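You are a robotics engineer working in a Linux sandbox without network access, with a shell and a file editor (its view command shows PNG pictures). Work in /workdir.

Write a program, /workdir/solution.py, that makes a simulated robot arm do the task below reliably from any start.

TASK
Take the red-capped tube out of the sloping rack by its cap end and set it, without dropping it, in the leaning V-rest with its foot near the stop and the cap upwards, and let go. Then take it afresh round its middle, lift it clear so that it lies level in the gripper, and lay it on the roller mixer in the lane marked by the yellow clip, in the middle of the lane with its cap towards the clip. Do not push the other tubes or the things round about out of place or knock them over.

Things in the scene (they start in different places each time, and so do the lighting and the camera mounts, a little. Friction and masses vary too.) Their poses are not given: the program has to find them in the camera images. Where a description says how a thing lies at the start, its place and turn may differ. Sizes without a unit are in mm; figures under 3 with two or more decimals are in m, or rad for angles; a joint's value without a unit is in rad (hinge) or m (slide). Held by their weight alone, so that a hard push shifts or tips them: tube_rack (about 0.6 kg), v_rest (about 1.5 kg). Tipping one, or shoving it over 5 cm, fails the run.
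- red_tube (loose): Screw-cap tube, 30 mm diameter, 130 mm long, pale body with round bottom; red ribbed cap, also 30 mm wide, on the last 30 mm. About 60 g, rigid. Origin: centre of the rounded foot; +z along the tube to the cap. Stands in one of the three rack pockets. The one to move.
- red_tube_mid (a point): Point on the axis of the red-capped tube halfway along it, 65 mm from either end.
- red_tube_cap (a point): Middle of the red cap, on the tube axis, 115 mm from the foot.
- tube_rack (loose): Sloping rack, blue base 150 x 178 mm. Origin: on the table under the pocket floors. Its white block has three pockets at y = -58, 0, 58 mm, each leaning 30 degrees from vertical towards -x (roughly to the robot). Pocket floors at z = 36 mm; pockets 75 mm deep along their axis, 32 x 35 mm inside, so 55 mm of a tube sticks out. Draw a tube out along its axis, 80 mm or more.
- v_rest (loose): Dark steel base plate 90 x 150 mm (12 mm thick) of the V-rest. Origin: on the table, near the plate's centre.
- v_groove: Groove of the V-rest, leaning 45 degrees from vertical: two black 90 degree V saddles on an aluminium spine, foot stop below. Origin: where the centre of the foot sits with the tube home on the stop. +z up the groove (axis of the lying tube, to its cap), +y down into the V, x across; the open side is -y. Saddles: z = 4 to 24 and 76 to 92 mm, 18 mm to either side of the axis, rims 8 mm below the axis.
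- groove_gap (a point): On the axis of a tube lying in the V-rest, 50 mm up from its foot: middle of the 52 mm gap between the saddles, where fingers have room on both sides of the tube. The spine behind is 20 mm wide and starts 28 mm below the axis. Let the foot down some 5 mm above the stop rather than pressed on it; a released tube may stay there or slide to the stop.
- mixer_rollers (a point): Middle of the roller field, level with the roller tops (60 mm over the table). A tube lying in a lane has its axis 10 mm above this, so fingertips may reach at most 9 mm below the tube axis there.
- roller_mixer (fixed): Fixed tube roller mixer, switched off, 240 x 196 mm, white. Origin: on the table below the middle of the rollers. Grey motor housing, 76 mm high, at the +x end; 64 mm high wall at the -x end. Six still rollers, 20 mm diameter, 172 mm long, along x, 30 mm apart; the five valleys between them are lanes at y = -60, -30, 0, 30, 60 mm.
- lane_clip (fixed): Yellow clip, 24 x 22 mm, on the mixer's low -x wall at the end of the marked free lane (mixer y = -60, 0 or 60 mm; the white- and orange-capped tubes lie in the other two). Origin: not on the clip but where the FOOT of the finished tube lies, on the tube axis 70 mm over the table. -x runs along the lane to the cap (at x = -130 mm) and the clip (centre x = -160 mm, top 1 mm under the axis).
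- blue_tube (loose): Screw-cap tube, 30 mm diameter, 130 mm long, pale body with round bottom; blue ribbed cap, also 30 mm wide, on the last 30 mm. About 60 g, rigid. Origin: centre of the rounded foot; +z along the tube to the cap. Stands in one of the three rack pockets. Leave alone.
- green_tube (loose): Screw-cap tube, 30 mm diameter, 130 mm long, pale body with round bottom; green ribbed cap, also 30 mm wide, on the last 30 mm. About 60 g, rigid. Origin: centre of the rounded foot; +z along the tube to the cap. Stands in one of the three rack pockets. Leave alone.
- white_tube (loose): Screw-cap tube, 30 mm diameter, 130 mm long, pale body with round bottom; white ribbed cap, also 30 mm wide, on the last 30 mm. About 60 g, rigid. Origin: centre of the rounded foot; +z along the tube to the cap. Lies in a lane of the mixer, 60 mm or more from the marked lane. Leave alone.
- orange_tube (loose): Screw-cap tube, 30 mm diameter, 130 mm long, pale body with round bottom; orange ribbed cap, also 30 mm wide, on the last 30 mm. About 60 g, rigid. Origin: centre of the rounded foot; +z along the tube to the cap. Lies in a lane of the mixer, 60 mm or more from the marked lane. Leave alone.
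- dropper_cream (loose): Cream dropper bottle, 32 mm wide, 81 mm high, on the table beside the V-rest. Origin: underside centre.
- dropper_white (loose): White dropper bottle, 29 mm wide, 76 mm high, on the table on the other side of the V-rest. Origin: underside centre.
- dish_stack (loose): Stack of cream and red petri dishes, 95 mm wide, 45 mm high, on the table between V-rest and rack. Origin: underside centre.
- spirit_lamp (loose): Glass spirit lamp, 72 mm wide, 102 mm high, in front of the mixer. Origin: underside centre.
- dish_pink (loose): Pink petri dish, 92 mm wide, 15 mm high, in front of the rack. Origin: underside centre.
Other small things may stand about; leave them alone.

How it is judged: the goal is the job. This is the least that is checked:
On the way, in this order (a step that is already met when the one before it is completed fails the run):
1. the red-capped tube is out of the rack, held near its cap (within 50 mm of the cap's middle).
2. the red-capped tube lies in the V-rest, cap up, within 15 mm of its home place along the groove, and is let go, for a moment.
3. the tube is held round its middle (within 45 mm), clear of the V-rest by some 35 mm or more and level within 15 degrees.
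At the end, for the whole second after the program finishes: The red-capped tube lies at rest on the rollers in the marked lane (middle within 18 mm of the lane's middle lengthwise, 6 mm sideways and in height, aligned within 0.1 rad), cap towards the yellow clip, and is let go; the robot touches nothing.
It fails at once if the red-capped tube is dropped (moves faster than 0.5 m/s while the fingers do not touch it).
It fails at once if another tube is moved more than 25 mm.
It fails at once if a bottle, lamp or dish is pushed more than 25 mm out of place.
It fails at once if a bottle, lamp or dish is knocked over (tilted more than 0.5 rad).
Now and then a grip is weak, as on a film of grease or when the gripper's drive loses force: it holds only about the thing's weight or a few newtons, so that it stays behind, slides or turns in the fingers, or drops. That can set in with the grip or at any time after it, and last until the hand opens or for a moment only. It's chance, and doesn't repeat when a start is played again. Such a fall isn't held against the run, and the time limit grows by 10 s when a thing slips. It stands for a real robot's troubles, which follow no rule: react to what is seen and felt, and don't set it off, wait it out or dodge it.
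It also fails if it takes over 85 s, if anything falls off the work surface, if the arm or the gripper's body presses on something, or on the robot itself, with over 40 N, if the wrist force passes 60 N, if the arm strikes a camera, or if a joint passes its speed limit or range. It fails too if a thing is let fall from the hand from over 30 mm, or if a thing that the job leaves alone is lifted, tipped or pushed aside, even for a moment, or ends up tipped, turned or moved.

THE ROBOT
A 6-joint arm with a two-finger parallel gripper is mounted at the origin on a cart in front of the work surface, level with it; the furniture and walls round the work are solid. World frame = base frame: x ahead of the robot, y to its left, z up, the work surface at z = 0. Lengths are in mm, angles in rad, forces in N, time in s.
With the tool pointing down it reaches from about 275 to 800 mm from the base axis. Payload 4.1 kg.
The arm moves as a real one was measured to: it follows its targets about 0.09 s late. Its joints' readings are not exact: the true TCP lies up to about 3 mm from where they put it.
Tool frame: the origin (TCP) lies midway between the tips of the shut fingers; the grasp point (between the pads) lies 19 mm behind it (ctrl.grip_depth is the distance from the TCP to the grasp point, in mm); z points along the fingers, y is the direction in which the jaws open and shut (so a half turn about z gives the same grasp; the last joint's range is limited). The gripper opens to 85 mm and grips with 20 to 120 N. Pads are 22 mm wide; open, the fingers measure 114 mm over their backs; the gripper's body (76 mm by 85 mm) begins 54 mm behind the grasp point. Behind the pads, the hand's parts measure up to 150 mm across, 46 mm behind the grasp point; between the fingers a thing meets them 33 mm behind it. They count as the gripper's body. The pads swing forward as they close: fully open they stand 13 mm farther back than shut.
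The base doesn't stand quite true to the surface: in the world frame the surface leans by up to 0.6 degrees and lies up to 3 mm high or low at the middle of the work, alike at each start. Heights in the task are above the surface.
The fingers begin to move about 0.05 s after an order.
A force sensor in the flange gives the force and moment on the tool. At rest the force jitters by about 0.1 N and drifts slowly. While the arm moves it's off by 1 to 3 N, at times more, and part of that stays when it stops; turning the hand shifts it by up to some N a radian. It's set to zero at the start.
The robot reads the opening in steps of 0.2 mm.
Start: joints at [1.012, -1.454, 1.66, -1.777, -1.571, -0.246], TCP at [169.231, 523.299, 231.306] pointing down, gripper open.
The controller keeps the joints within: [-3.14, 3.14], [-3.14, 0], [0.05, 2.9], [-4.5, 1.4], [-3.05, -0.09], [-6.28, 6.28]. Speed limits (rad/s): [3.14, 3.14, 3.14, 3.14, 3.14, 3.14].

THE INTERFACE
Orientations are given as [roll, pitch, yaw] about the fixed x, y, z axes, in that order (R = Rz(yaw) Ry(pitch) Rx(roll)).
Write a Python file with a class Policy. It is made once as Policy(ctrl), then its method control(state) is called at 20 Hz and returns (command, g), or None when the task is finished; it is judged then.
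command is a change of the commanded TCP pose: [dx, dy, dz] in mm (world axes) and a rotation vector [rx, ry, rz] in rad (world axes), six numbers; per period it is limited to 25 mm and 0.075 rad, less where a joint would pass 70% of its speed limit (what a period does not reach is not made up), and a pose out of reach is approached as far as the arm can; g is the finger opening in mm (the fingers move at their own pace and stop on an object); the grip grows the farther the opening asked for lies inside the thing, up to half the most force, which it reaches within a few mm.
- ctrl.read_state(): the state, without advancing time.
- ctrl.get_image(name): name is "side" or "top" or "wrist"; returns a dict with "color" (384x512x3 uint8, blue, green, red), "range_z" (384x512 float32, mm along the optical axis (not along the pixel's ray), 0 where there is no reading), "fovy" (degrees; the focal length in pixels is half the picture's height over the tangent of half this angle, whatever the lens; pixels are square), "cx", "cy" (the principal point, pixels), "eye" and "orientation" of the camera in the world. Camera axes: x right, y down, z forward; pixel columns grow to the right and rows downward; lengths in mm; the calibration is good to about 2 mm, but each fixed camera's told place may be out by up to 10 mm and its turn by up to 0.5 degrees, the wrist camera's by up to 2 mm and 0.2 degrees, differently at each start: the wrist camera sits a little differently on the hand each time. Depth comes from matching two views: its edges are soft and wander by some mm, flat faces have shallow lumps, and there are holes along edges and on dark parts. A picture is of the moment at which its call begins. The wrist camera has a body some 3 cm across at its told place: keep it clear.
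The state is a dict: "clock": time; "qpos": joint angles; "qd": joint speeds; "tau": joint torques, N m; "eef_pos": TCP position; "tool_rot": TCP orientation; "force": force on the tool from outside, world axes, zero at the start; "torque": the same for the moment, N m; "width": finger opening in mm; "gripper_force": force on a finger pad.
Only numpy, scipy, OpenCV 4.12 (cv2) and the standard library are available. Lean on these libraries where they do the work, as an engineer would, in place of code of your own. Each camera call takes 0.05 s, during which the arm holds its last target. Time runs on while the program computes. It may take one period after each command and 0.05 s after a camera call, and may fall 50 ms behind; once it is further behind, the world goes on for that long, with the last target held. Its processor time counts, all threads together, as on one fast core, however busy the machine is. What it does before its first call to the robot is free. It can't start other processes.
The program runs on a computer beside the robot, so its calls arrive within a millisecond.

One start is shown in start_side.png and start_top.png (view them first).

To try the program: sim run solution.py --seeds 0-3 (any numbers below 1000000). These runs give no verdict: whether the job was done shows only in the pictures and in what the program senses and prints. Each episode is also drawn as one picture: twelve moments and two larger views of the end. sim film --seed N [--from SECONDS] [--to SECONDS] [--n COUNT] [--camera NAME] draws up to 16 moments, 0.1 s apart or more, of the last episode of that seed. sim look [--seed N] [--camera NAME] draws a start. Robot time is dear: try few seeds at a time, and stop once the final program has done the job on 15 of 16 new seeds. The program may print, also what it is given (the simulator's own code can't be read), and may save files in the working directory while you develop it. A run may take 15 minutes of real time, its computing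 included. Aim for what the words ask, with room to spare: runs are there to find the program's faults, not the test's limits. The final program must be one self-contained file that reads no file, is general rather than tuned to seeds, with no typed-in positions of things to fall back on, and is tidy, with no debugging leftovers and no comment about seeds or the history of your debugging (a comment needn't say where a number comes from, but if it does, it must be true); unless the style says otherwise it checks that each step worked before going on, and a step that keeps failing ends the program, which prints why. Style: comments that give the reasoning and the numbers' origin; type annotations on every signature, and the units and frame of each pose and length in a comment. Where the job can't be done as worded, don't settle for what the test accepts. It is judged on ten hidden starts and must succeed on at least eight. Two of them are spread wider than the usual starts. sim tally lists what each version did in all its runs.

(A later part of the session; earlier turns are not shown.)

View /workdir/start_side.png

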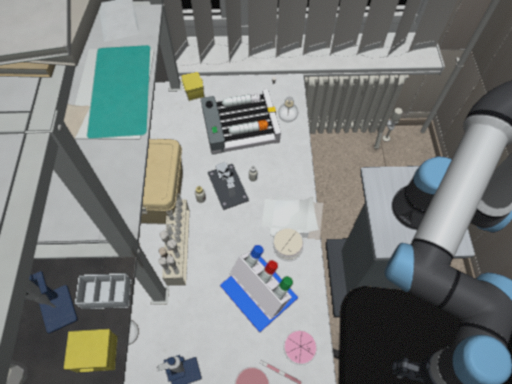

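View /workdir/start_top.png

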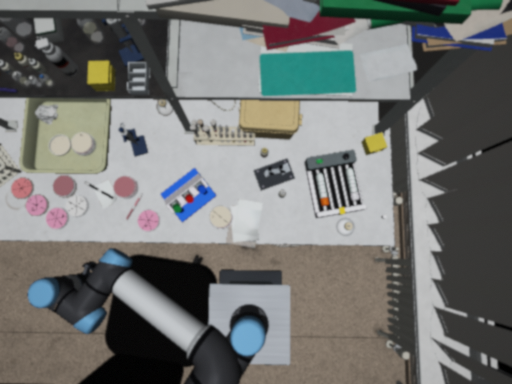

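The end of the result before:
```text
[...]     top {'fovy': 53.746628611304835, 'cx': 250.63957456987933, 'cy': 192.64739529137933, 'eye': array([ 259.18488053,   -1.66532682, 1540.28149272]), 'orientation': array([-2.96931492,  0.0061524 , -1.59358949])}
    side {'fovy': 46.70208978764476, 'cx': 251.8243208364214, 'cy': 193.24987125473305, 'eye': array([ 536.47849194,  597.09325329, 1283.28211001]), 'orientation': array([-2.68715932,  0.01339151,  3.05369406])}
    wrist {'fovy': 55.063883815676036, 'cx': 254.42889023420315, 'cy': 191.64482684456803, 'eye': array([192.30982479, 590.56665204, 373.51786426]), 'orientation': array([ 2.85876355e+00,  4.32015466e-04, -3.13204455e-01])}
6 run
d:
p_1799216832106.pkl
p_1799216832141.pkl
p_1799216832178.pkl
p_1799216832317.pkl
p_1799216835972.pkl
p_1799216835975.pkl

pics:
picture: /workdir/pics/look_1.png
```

```bash
cd /workdir; cat > util.py <<'E'
import numpy as np, cv2, pickle, glob
from scipy.spatial.transform import Rotation as Ro
def cloud(im):
    z=im['range_z'].astype(float); f=192/np.tan(np.radians(im['fovy'])/2)
    u,v=np.meshgrid(np.arange(512),np.arange(384))
    p=np.stack([(u-im['cx'])/f*z,(v-im['cy'])/f*z,z],-1)
    return p@Ro.from_euler('xyz',im['orientation']).as_matrix().T+im['eye']
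def hmap(im,lo=-10,hi=160):
    P=cloud(im); h=np.clip((P[...,2]-lo)/(hi-lo),0,1); c=cv2.applyColorMap((h*255).astype('u1'),cv2.COLORMAP_TURBO); c[im['range_z']==0]=0; return c
def ortho(im,z=30,x0=250,x1=900,y0=-550,y1=550,s=1):
    f=192/np.tan(np.radians(im['fovy'])/2)
    Y,X=np.meshgrid(np.arange(y1,y0,-s),np.arange(x1,x0,-s))
    p=(np.stack([X,Y,0*X+z],-1)-im['eye'])@Ro.from_euler('xyz',im['orientation']).as_matrix()
    u=(p[...,0]/p[...,2]*f+im['cx']).astype('f4'); v=(p[...,1]/p[...,2]*f+im['cy']).astype('f4')
    return cv2.remap(im['color'],u,v,cv2.INTER_CUBIC),cv2.remap(hmap(im),u,v,cv2.INTER_NEAREST)
E
python3 -c "
from util import *
D=[pickle.load(open(f,'rb')) for f in sorted(glob.glob('d/p_*'))]
cv2.imwrite('a.png',np.vstack([np.hstack([ortho(d['top'],s=1.25)[0] for d in D[i:i+2]]) for i in (0,2,4)]))
d=D[0]
cv2.imwrite('b.png',np.vstack([np.hstack(ortho(d[n],s=1.25)) for n in ('top','side')]))
R=Ro.from_euler('xyz',d['st']['tool_rot']).as_matrix();w=d['wrist']
print(R.T@(w['eye']-d['st']['eef_pos']));print(R.T@Ro.from_euler('xyz',w['orientation']).as_matrix())
"
```

View /workdir/a.png

View /workdir/b.png

View /workdir/pics/look_1.png

```text
[  71.10805731    1.27158624 -142.23134163]
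[[-4.04112648e-04 -9.60279540e-01 -2.79039500e-01]
 [ 9.99999822e-01 -2.65463387e-04 -5.34668092e-04]
 [ 4.39356058e-04 -2.79039666e-01  9.60279476e-01]]
```

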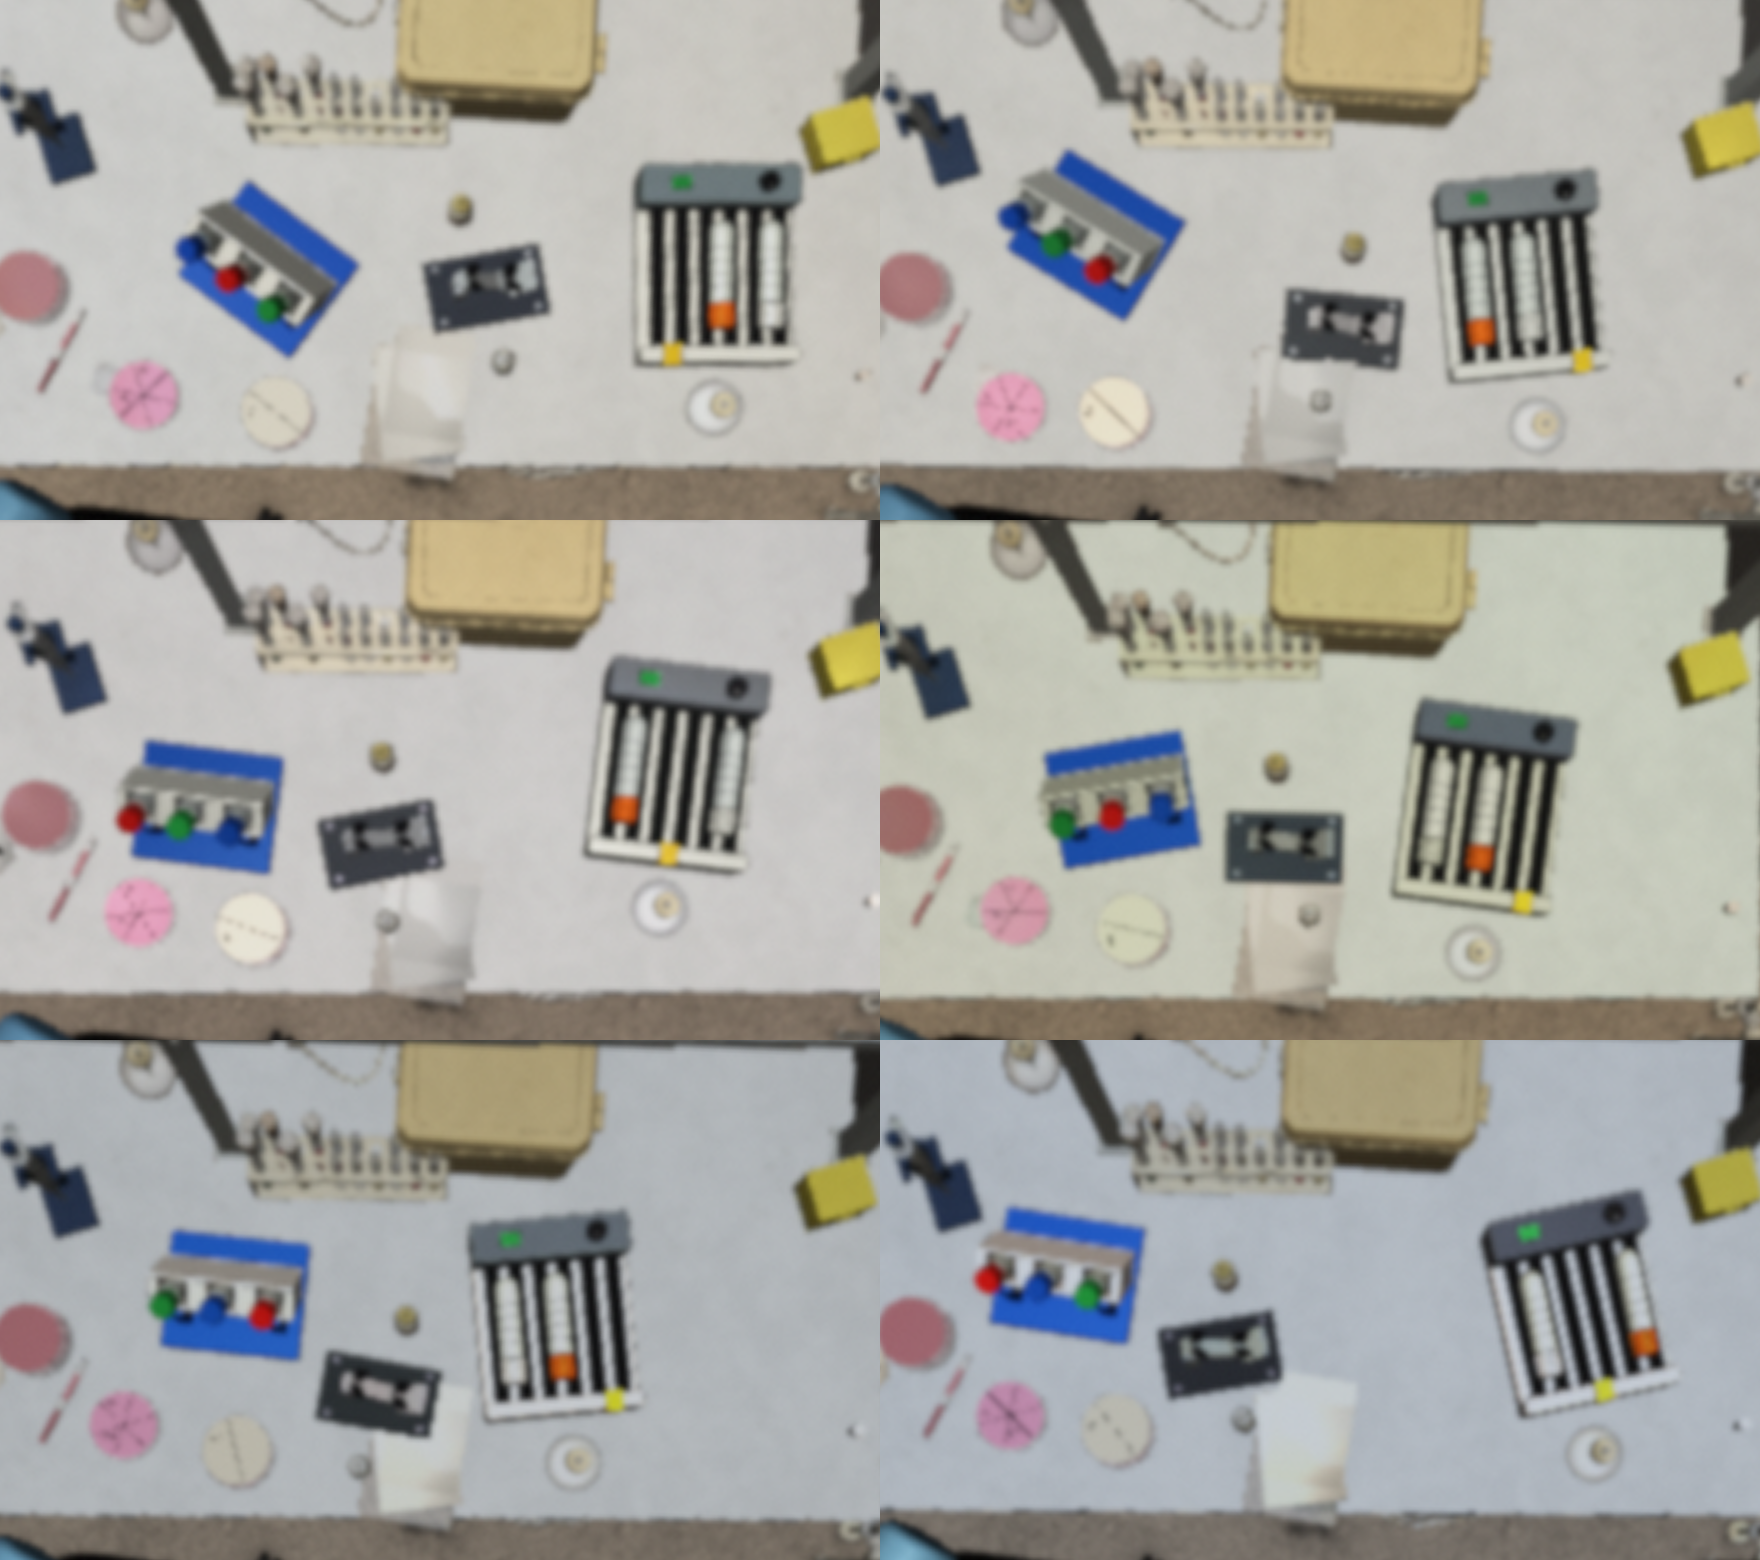

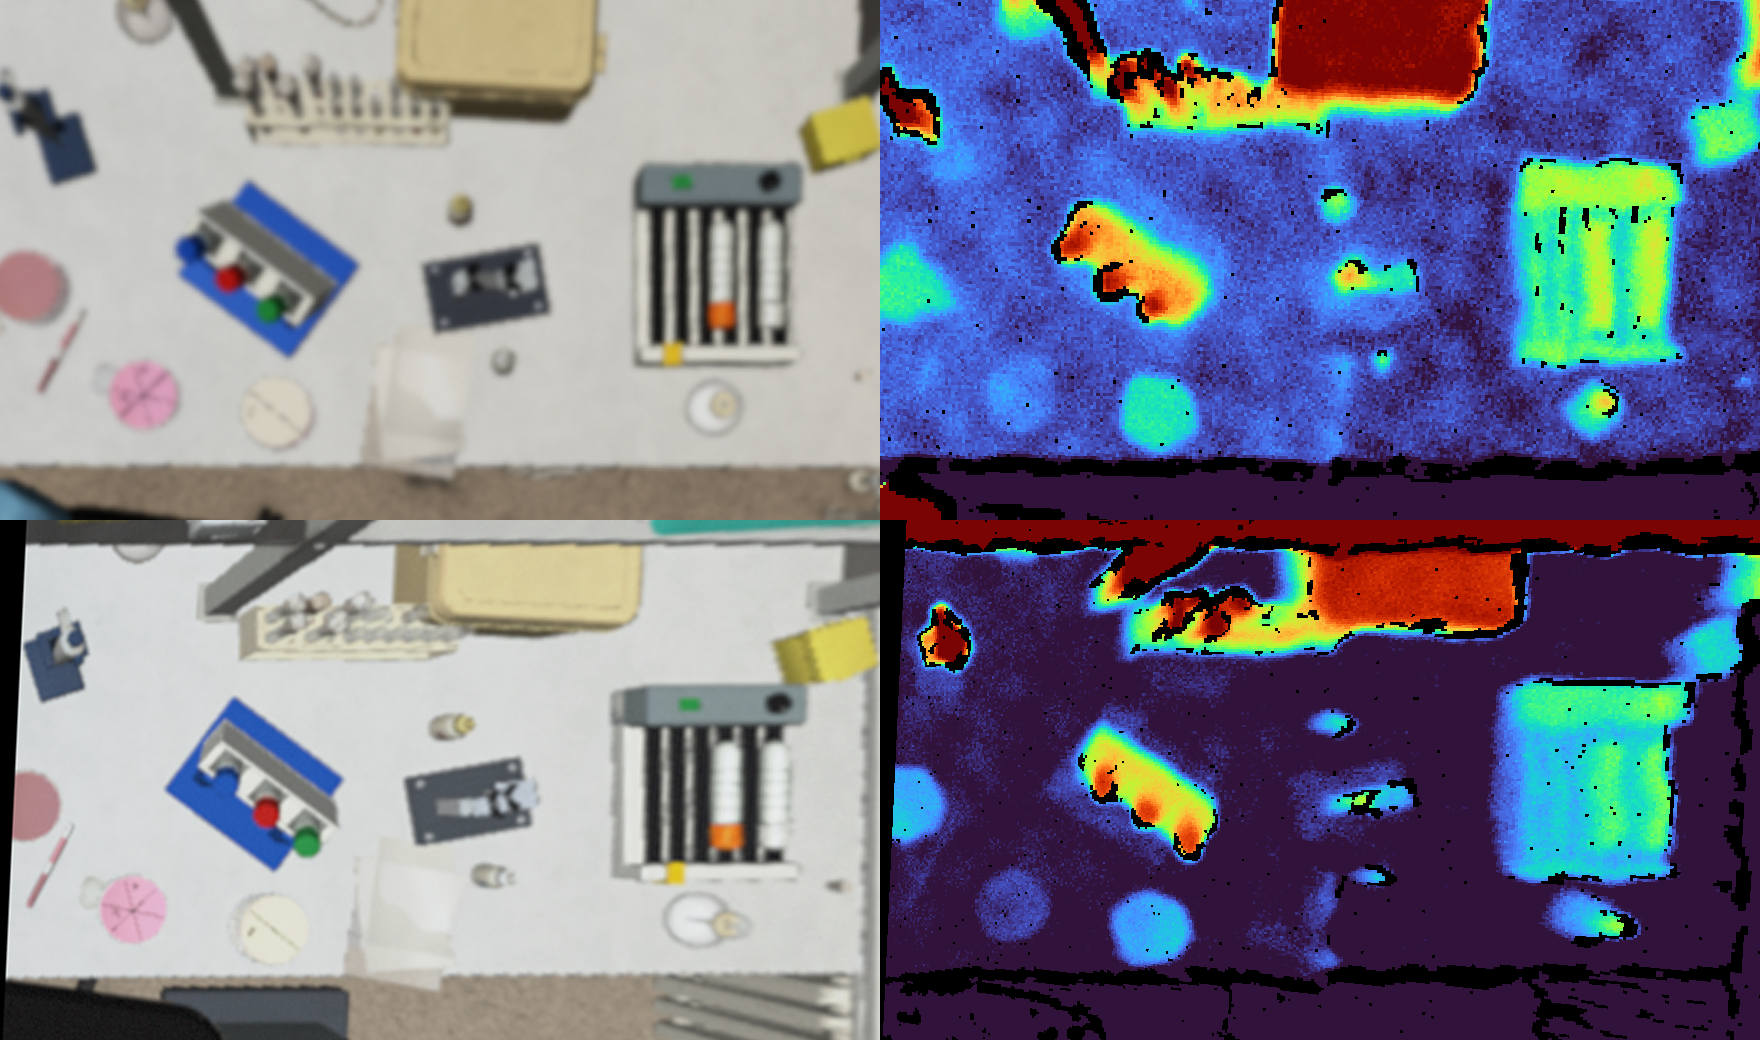

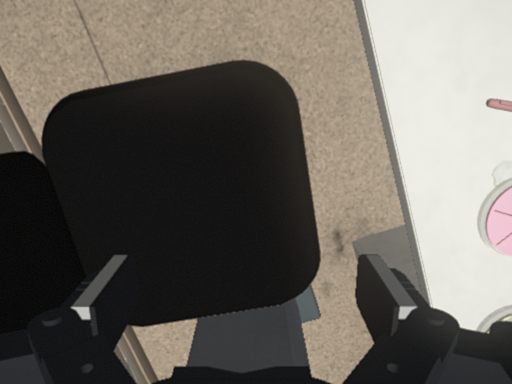

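```bash
cd /workdir; cat > probe2.py <<'E'
import numpy as np, pickle, time, cv2
from scipy.spatial.transform import Rotation as Ro
def cloud(im):
    z=im['range_z'].astype(float); f=192/np.tan(np.radians(im['fovy'])/2)
    u,v=np.meshgrid(np.arange(512),np.arange(384))
    p=np.stack([(u-im['cx'])/f*z,(v-im['cy'])/f*z,z],-1)
    return p@Ro.from_euler('xyz',im['orientation']).as_matrix().T+im['eye']
def coarse(im):
    P=cloud(im); h=cv2.cvtColor(im['color'],cv2.COLOR_BGR2HSV).astype(int)
    ok=(im['range_z']>0)&(P[...,0]>330)&(P[...,0]<720)&(abs(P[...,1])<480)
    def big(m):
        n,l,s,c=cv2.connectedComponentsWithStats((m&ok).astype('u1')); return np.median(P[l==1+np.argmax(s[1:,4])],0)
    red=big(((h[...,0]<5)|(h[...,0]>174))&(h[...,1]>160)&(P[...,2]>80))
    v=big((h[...,2]<100)&(h[...,1]<110)&(P[...,2]<35))
    y=big((abs(h[...,0]-27)<9)&(h[...,1]>150)&(P[...,2]>35)&(P[...,0]<560))
    return red,v,y
def tool(yaw,lean=(0,0,0)):
    return Ro.from_rotvec(lean)*Ro.from_euler('xyz',[np.pi,0,yaw])
class Policy:
    def __init__(s,ctrl):
        s.c=ctrl; s.g=s.run(); s.w=85; s.d={}; s.log=[]
    def control(s,st):
        s.st=st; s.log.append(st)
        return next(s.g,None)
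    def move(s,p,R):
        p0,R0=s.p,s.R; rv=(R*R0.inv()).as_rotvec()
        n=int(max(np.linalg.norm(p-p0)/300,np.linalg.norm(rv)/1.2,.3)*1.5*20)+1
        for i in range(1,n+1):
            t=i/n; t=t*t*(3-2*t); pn=p0+(p-p0)*t; Rn=Ro.from_rotvec(rv*t)*R0
            c=np.r_[pn-s.p,(Rn*s.R.inv()).as_rotvec()]; s.p,s.R=pn,Rn
            yield c,s.w
        for i in range(8):
            yield np.zeros(6),s.w
            if i in(2,4,7): print(i,np.round(s.st['eef_pos']-p,2),np.round((Ro.from_euler('xyz',s.st['tool_rot'])*R.inv()).magnitude(),4),end=' ')
        print(s.st['qpos'].round(2),s.st['force'].round(2))
    def view(s,name,t,R,dist):
        Rm=R.as_matrix(); eye=np.array([71.1,1.3,-142.2]); ax=np.array([-.279,0,.960])
        yield from s.move(t-Rm@(eye+ax*dist),R)
        s.d[name]=s.c.get_image('wrist'); s.d[name]['st']=s.c.read_state()
    def run(s):
        s.p=s.st['eef_pos'].copy(); s.R=Ro.from_euler('xyz',s.st['tool_rot'])
        s.d['top']=s.c.get_image('top'); s.d['side']=s.c.get_image('side'); red,v,y=coarse(s.d['top']); print(red,v,y)
        yield from s.move(np.array([400,350,280.]),tool(0))
        yield from s.view('r0',red+[20,0,-20],tool(-np.pi/2),290)
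        yield from s.view('r1',red+[10,0,-20],tool(-np.pi/2,(0,-.5,0)),260)
        v[2]=50
        yield from s.view('v0',v,tool(-np.pi/2),310)
        yield from s.view('v1',v,tool(-np.pi/2,(.4,0,0)),260)
        yield from s.view('v2',v,tool(0),290)
        yield from s.view('v3',v,tool(np.pi/2,(.3,0,0)),290)
        yield from s.view('m0',y+[90,0,0],tool(np.pi/2),340)
        yield from s.view('m1',y+[80,0,0],tool(np.pi*.99),290)
        for w in(44,30,0):
            s.w=w
            for i in range(14): yield np.zeros(6),s.w; print(round(s.st['width'],1),end=' ')
            s.d['w%d'%w]=s.c.get_image('wrist')
        s.d['log']=s.log
        pickle.dump(s.d,open('d/q_%d.pkl'%int(time.time()*1000),'wb'))
E
python3 -c "
from util import *
from probe2 import coarse
for f in sorted(glob.glob('d/p_*')): print(np.round(coarse(pickle.load(open(f,'rb'))['top'])).tolist())"
sim run probe2.py --seeds 0-2
python3 -c "
from util import *
d=pickle.load(open(sorted(glob.glob('d/q_*'))[0],'rb'))
K=['r0','r1','v0','v1','v2','v3','m0','m1']
cv2.imwrite('a.png',np.vstack([np.hstack([d[K[i]]['color'],hmap(d[K[i]]),d[K[i+1]]['color'],hmap(d[K[i+1]])]) for i in (0,2,4,6)]))
"
```

View /workdir/a.png

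```text
[[707.0, -73.0, 860.0], [523.0, -39.0, 15.0], [454.0, -285.0, 65.0]]
[[717.0, -168.0, 867.0], [472.0, -8.0, 18.0], [446.0, -319.0, 66.0]]
[[511.0, 359.0, 136.0], [479.0, 85.0, 17.0], [479.0, -281.0, 68.0]]
[[702.0, -94.0, 855.0], [477.0, 52.0, 20.0], [422.0, -247.0, 69.0]]
[[538.0, 205.0, 137.0], [451.0, 80.0, 4.0], [447.0, -215.0, 56.0]]
[[715.0, -182.0, 865.0], [489.0, 140.0, 17.0], [458.0, -348.0, 66.0]]
seed 0: stopped at 11.47 s: the force at the wrist passed 60 N (11.47 s)
  peaks (forces smoothed over 0.04 s; joint_speed as a share of its limit): {'wrist_N': 81.3, 'joint_speed': 0.7}
  printed:
    [ 716.61403104 -167.99895657  867.24556643] [472.17728072  -7.74201661  18.04035999] [ 446.2863085  -319.12787319   66.26934671]
    2 [ 0.02 -0.01 -0.03] 0.0003 4 [ 0.02 -0.01 -0.01] 0.0 7 [ 0.01  0.01 -0.01] 0.0 [ 0.46 -1.51  1.6  -1.66 -1.57  0.46] [ 4.59 -4.31 -0.82]
    2 [-192.96   16.19 -343.01] 0.2497 4 [-192.95   16.21 -343.  ] 0.2498 7 [-192.96   16.21 -343.  ] 0.2497 [-0.52 -1.1   0.05 -0.77 -1.58  1.02] [ -0.95 -10.04   0.4 ]
    2 [-179.64   13.52 -331.07] 0.1765 4 [-179.43   13.4  -331.26] 0.1768 7 [-179.32   13.39 -331.35] 0.1767 [-0.72 -1.77  1.24 -1.6  -1.29  0.93] [ -0.48 -10.67   1.85]
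seed 1: stopped at 11.17 s: the force at the wrist passed 60 N (11.17 s)
  peaks (forces smoothed over 0.04 s; joint_speed as a share of its limit): {'wrist_N': 111.93, 'joint_speed': 0.7}
  printed:
    [701.7570469  -94.23856525 854.92177424] [476.68681646  52.10359657  19.53496836] [ 421.64918984 -246.67978843   68.68565902]
    2 [ 0.04 -0.02 -0.02] 0.0003 4 [ 0.01 -0.01 -0.01] 0.0 7 [-0.  0.  0.] 0.0 [ 0.46 -1.51  1.6  -1.66 -1.57  0.46] [-4.79  0.35  0.36]
    2 [-1.8117e+02 -2.0000e-02 -3.2618e+02] 0.2345 4 [-1.8116e+02 -2.0000e-02 -3.2616e+02] 0.2345 7 [-1.8117e+02 -2.0000e-02 -3.2616e+02] 0.2345 [-0.43 -1.12  0.05 -0.74 -1.59  1.11] [-4.89  6.27 -1.13]
    2 [-167.56   -2.53 -313.92] 0.1549 4 [-167.32   -2.66 -314.11] 0.1553 7 [-167.18   -2.68 -314.21] 0.1551 [-0.6  -1.8   1.24 -1.59 -1.34  1.04] [-5.44  5.59 -1.77]
seed 2: stopped at 11.03 s: the force at the wrist passed 60 N (11.03 s)
  peaks (forces smoothed over 0.04 s; joint_speed as a share of its limit): {'wrist_N': 116.13, 'joint_speed': 0.7}
  printed:
    [707.05765793 -73.44408157 860.15904939] [523.22066729 -38.99662916  14.996925  ] [ 453.6180462  -285.06775638   65.36828353]
    2 [ 0.05 -0.04 -0.04] 0.0002 4 [ 0.03 -0.02  0.01] 0.0 7 [0.01 0.   0.  ] 0.0 [ 0.46 -1.51  1.6  -1.66 -1.57  0.46] [-1.66 -1.21 -0.7 ]
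    2 [-183.98   -4.32 -330.46] 0.2379 4 [-183.96   -4.31 -330.45] 0.238 7 [-183.97   -4.31 -330.44] 0.238 [-0.4  -1.12  0.05 -0.74 -1.59  1.14] [-2.93  0.64 -0.87]
    2 [-170.16   -6.8  -318.03] 0.1562 4 [-169.9    -6.92 -318.24] 0.1565 7 [-169.77   -6.95 -318.33] 0.1564 [-0.55 -1.8   1.24 -1.6  -1.36  1.07] [-2.33  0.37 -0.96]
seed 0 drawn, picture: /workdir/pics/film_9_0.png
seed 1 drawn, picture: /workdir/pics/film_9_1.png
seed 2 drawn, picture: /workdir/pics/film_9_2.png
3 run
Traceback (most recent call last):
  File "<string>", line 3, in <module>
    d=pickle.load(open(sorted(glob.glob('d/q_*'))[0],'rb'))
                       ~~~~~~~~~~~~~~~~~~~~~~~~~~^^^
IndexError: list index out of range
```

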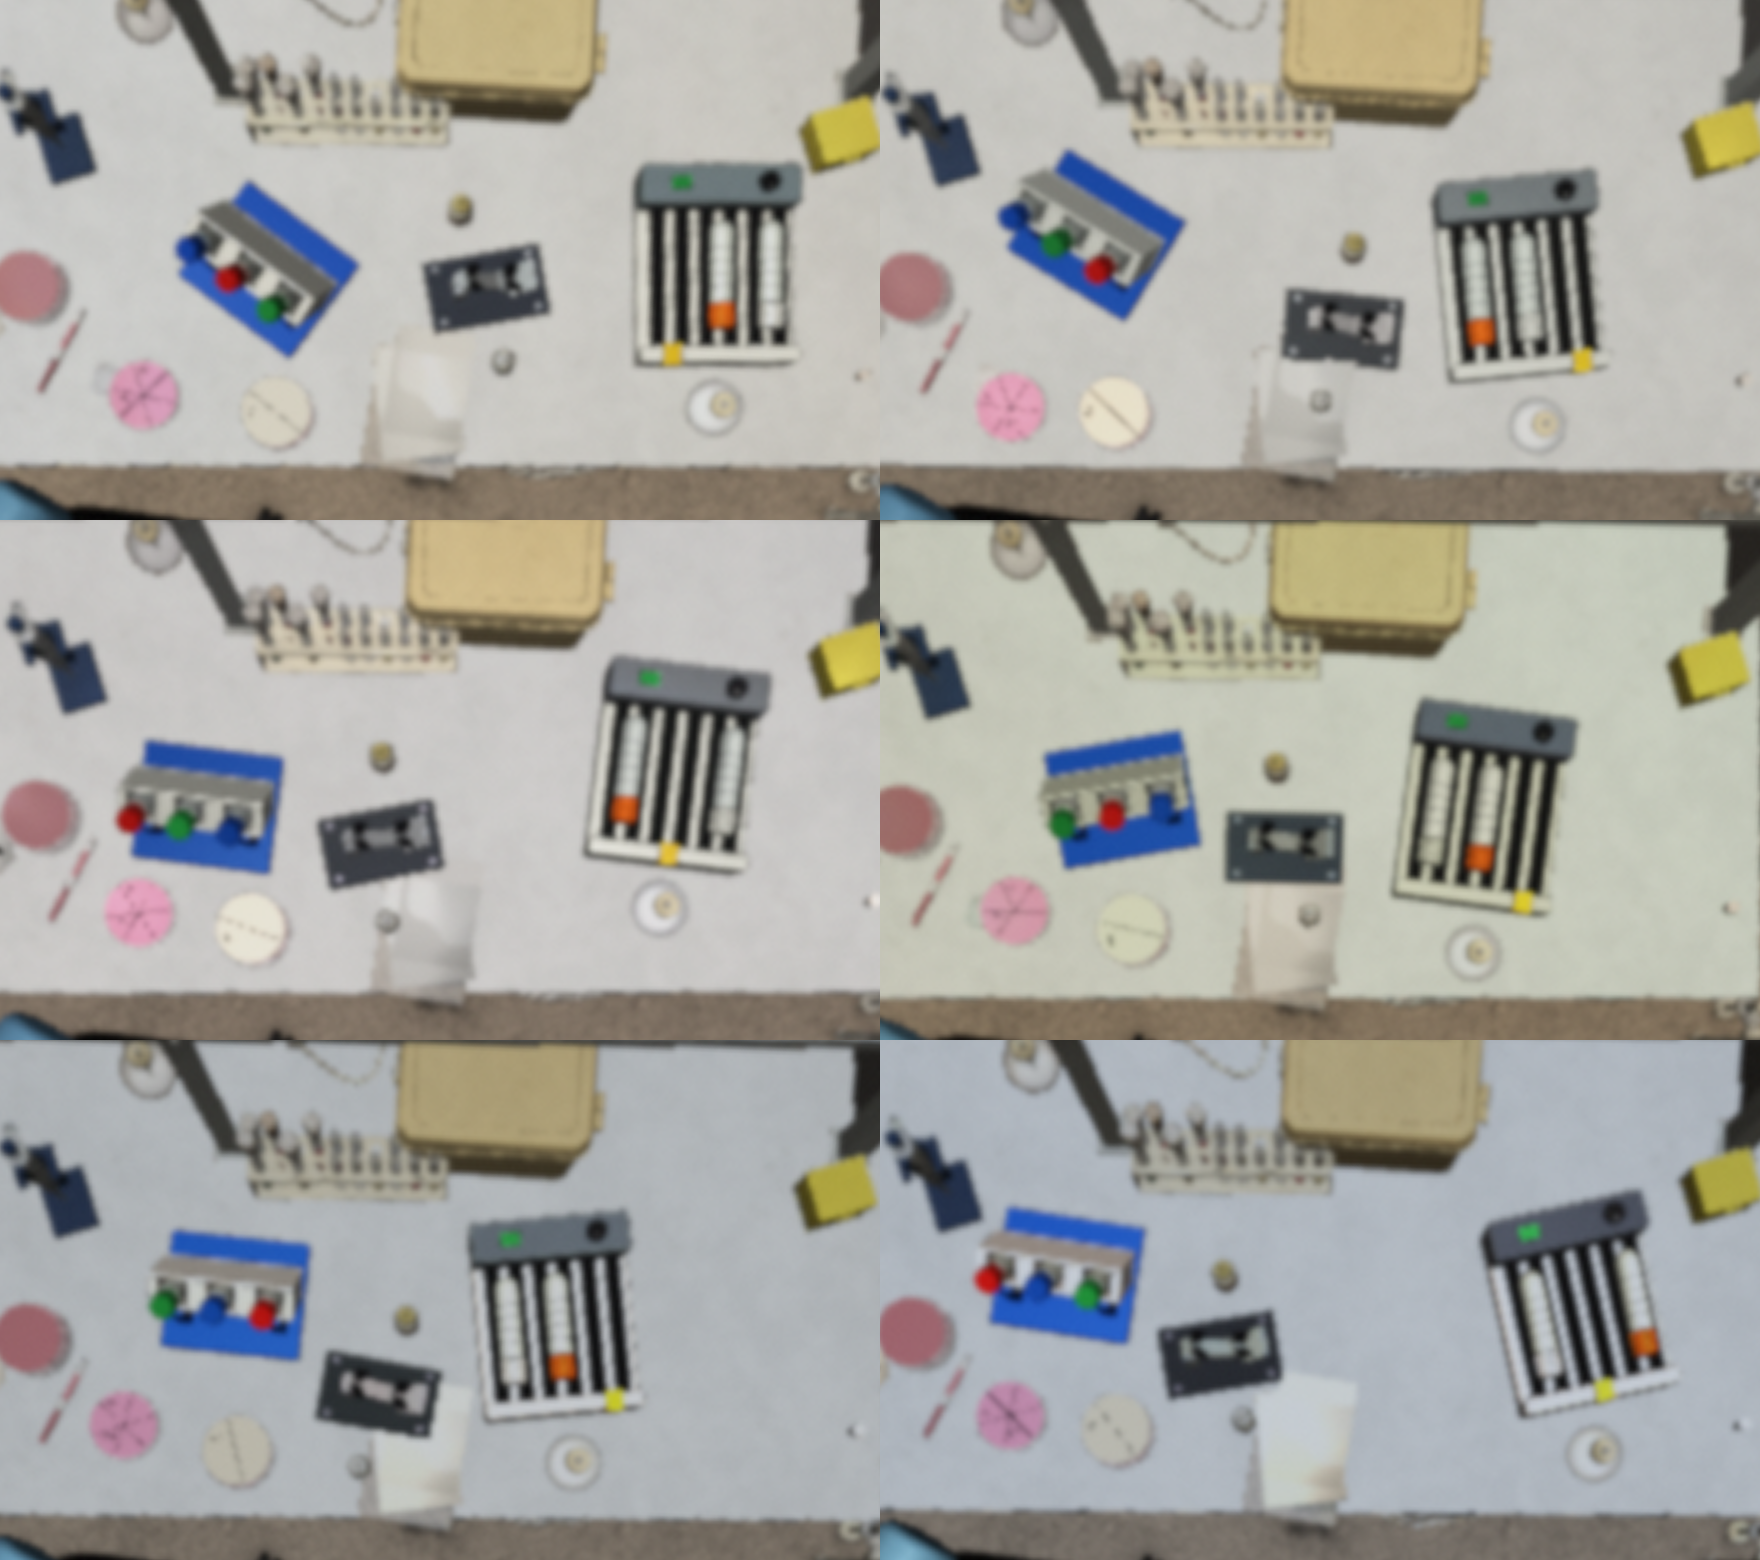

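```bash
cd /workdir; sed -i 's/&(abs(P\[...,1\])<480)/\&(abs(P[...,1])<480)\&(P[...,2]<200)/' probe2.py
python3 -c "
from util import *
from probe2 import coarse
for f in sorted(glob.glob('d/p_*')):
    c=np.array(coarse(pickle.load(open(f,'rb'))['top'])); print(c.round().tolist()); assert 110<c[0,2]<160
" && sim run probe2.py --seeds 0-1 &&
python3 -c "
from util import *
d=pickle.load(open(sorted(glob.glob('d/q_*'))[0],'rb'))
K=['r0','r1','v0','v1','v2','v3','m0','m1']
cv2.imwrite('a.png',np.vstack([np.hstack([d[K[i]]['color'],hmap(d[K[i]]),d[K[i+1]]['color'],hmap(d[K[i+1]])]) for i in (0,2,4,6)]))
"
```

View /workdir/a.png

```text
[[531.0, 240.0, 143.0], [523.0, -39.0, 15.0], [454.0, -285.0, 65.0]]
[[542.0, 255.0, 150.0], [472.0, -8.0, 18.0], [446.0, -319.0, 66.0]]
[[511.0, 359.0, 136.0], [479.0, 85.0, 17.0], [479.0, -281.0, 68.0]]
[[511.0, 239.0, 152.0], [477.0, 52.0, 20.0], [422.0, -247.0, 69.0]]
[[538.0, 205.0, 137.0], [451.0, 80.0, 4.0], [447.0, -215.0, 56.0]]
[[575.0, 381.0, 146.0], [489.0, 140.0, 17.0], [458.0, -348.0, 66.0]]
seed 0: ran (21.25 s)
  peaks (forces smoothed over 0.04 s; joint_speed as a share of its limit): {'wrist_N': 1.85, 'joint_speed': 0.6}
  printed:
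    [542.03343391 254.67558256 149.84977392] [472.17728072  -7.74201661  18.04035999] [ 446.2863085  -319.12787319   66.26934671]
    2 [ 0.02 -0.01 -0.03] 0.0003 4 [ 0.02 -0.01 -0.01] 0.0 7 [ 0.01  0.01 -0.01] 0.0 [ 0.46 -1.51  1.6  -1.66 -1.57  0.46] [ 4.59 -4.31 -0.82]
    2 [ 0.   -0.02 -0.03] 0.0003 4 [ 0.    0.01 -0.02] 0.0001 7 [-0.01  0.03  0.01] 0.0 [ 0.19 -1.31  1.4  -1.66 -1.57  1.76] [ -0.3  -10.35  -0.33]
    2 [-0.16  0.11  0.01] 0.0013 4 [-0.06  0.06  0.02] 0.0002 7 [ 0.   -0.    0.01] 0.0001 [ 0.3  -1.6   2.05 -2.5  -1.71  1.83] [ -0.24 -11.02  -0.16]
    2 [ 0.05 -0.01 -0.02] 0.0004 4 [ 0.01 -0.02 -0.01] 0.0001 7 [-0.    0.02  0.01] 0.0 [-0.34 -1.62  1.9  -1.85 -1.57  1.24] [ -0.28 -10.24   0.12]
    2 [-0.1  -0.22 -0.15] 0.0014 4 [-0.   -0.1  -0.05] 0.0003 7 [-0.    0.01  0.  ] 0.0001 [-0.59 -1.51  1.94 -1.77 -1.24  0.94] [-0.68 -9.94 -1.52]
    2 [-0.01  0.06  0.02] 0.0003 4 [-0.01  0.02  0.01] 0.0001 7 [-0.    0.01  0.01] 0.0 [-0.3  -1.59  1.92 -1.9  -1.57 -0.3 ] [ 4.26 -4.64 -0.01]
    2 [ 0.02 -0.01 -0.01] 0.0005 4 [0.02 0.01 0.02] 0.0001 7 [0.   0.   0.01] 0.0001 [-0.53 -1.58  1.91 -1.75 -1.31 -2.12] [-1.76  0.2   1.75]
    2 [-0.04  0.02 -0.06] 0.0003 4 [-0.01 -0.   -0.  ] 0.0001 7 [-0.    0.01  0.01] 0.0001 [-0.73 -1.32  1.44 -1.7  -1.57 -2.3 ] [-2.05  0.52 -0.03]
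    2 [-0.01  0.   -0.01] 0.0005 4 [-0.    0.    0.01] 0.0001 7 [-0.01  0.02  0.01] 0.0001 [-0.78 -1.3   1.55 -1.82 -1.57 -3.89] [-6.79 -6.5  -0.55]
    85.0 79.4 72.8 65.8 58.7 51.2 44.7 44.0 44.0 44.0 44.0 44.0 44.0 44.0 44.0 38.1 31.1 30.1 29.9 29.9 29.9 29.9 29.9 29.9 29.9 29.9 29.9 29.9 29.9 24.1 16.7 9.2 1.7 0.0 0.0 0.0 0.0 0.0 0.0 0.0 0.0 0.0 
seed 1: ran (20.8 s)
  peaks (forces smoothed over 0.04 s; joint_speed as a share of its limit): {'wrist_N': 1.85, 'joint_speed': 0.58}
  printed:
    [511.01868391 238.91636514 152.46470184] [476.68681646  52.10359657  19.53496836] [ 421.64918984 -246.67978843   68.68565902]
    2 [ 0.04 -0.02 -0.02] 0.0003 4 [ 0.01 -0.01 -0.01] 0.0 7 [-0.  0.  0.] 0.0 [ 0.46 -1.51  1.6  -1.66 -1.57  0.46] [-4.79  0.35  0.36]
    2 [ 0.01 -0.02 -0.01] 0.0003 4 [ 0.01 -0.02  0.  ] 0.0 7 [0.   0.   0.03] 0.0 [ 0.17 -1.4   1.5  -1.67 -1.57  1.74] [-5.21  5.89 -0.12]
    2 [-0.16  0.1   0.  ] 0.0013 4 [-0.05  0.04  0.03] 0.0002 7 [-0.    0.01  0.02] 0.0 [ 0.28 -1.69  2.13 -2.49 -1.7   1.82] [-6.09  5.64 -1.43]
    2 [ 0.07 -0.03 -0.06] 0.0005 4 [ 0.05 -0.05 -0.01] 0.0001 7 [0.01 0.   0.01] 0.0 [-0.21 -1.61  1.89 -1.85 -1.57  1.36] [-4.59  5.8  -0.05]
    2 [-0.07 -0.25 -0.14] 0.0014 4 [ 0.   -0.12 -0.05] 0.0003 7 [-0.   -0.01 -0.01] 0.0 [-0.48 -1.53  1.97 -1.82 -1.22  1.06] [-4.75  3.95  1.37]
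    2 [-0.02  0.03  0.02] 0.0003 4 [ 0.01 -0.    0.01] 0.0001 7 [-0.   -0.01 -0.  ] 0.0 [-0.17 -1.57  1.9  -1.9  -1.57 -0.17] [-3.64 -0.25 -0.2 ]
    2 [ 0.03 -0.03  0.  ] 0.0005 4 [ 0.01 -0.    0.01] 0.0001 7 [-0.01 -0.02  0.01] 0.0 [-0.41 -1.59  1.93 -1.79 -1.3  -2.  ] [ 0.56  1.01 -0.18]
    2 [-0.01  0.02 -0.04] 0.0003 4 [ 0.   -0.   -0.01] 0.0001 7 [-0.   -0.01 -0.01] 0.0001 [-0.65 -1.45  1.6  -1.72 -1.57 -2.23] [ 0.75  1.84 -0.57]
    2 [-0.01  0.   -0.  ] 0.0005 4 [ 0.01 -0.01  0.01] 0.0 7 [-0.    0.02  0.01] 0.0 [-0.71 -1.44  1.71 -1.84 -1.57 -3.82] [0.25 6.2  0.1 ]
    85.0 79.4 72.8 65.8 58.7 51.2 44.7 44.0 44.0 44.0 44.0 44.0 44.0 44.0 44.0 38.1 31.1 30.1 29.9 29.9 29.9 29.9 29.9 29.9 29.9 29.9 29.9 29.9 29.9 24.1 16.7 9.2 1.7 0.0 0.0 0.0 0.0 0.0 0.0 0.0 0.0 0.0 
seed 0 drawn, picture: /workdir/pics/film_11_0.png
seed 1 drawn, picture: /workdir/pics/film_11_1.png
2 run
```

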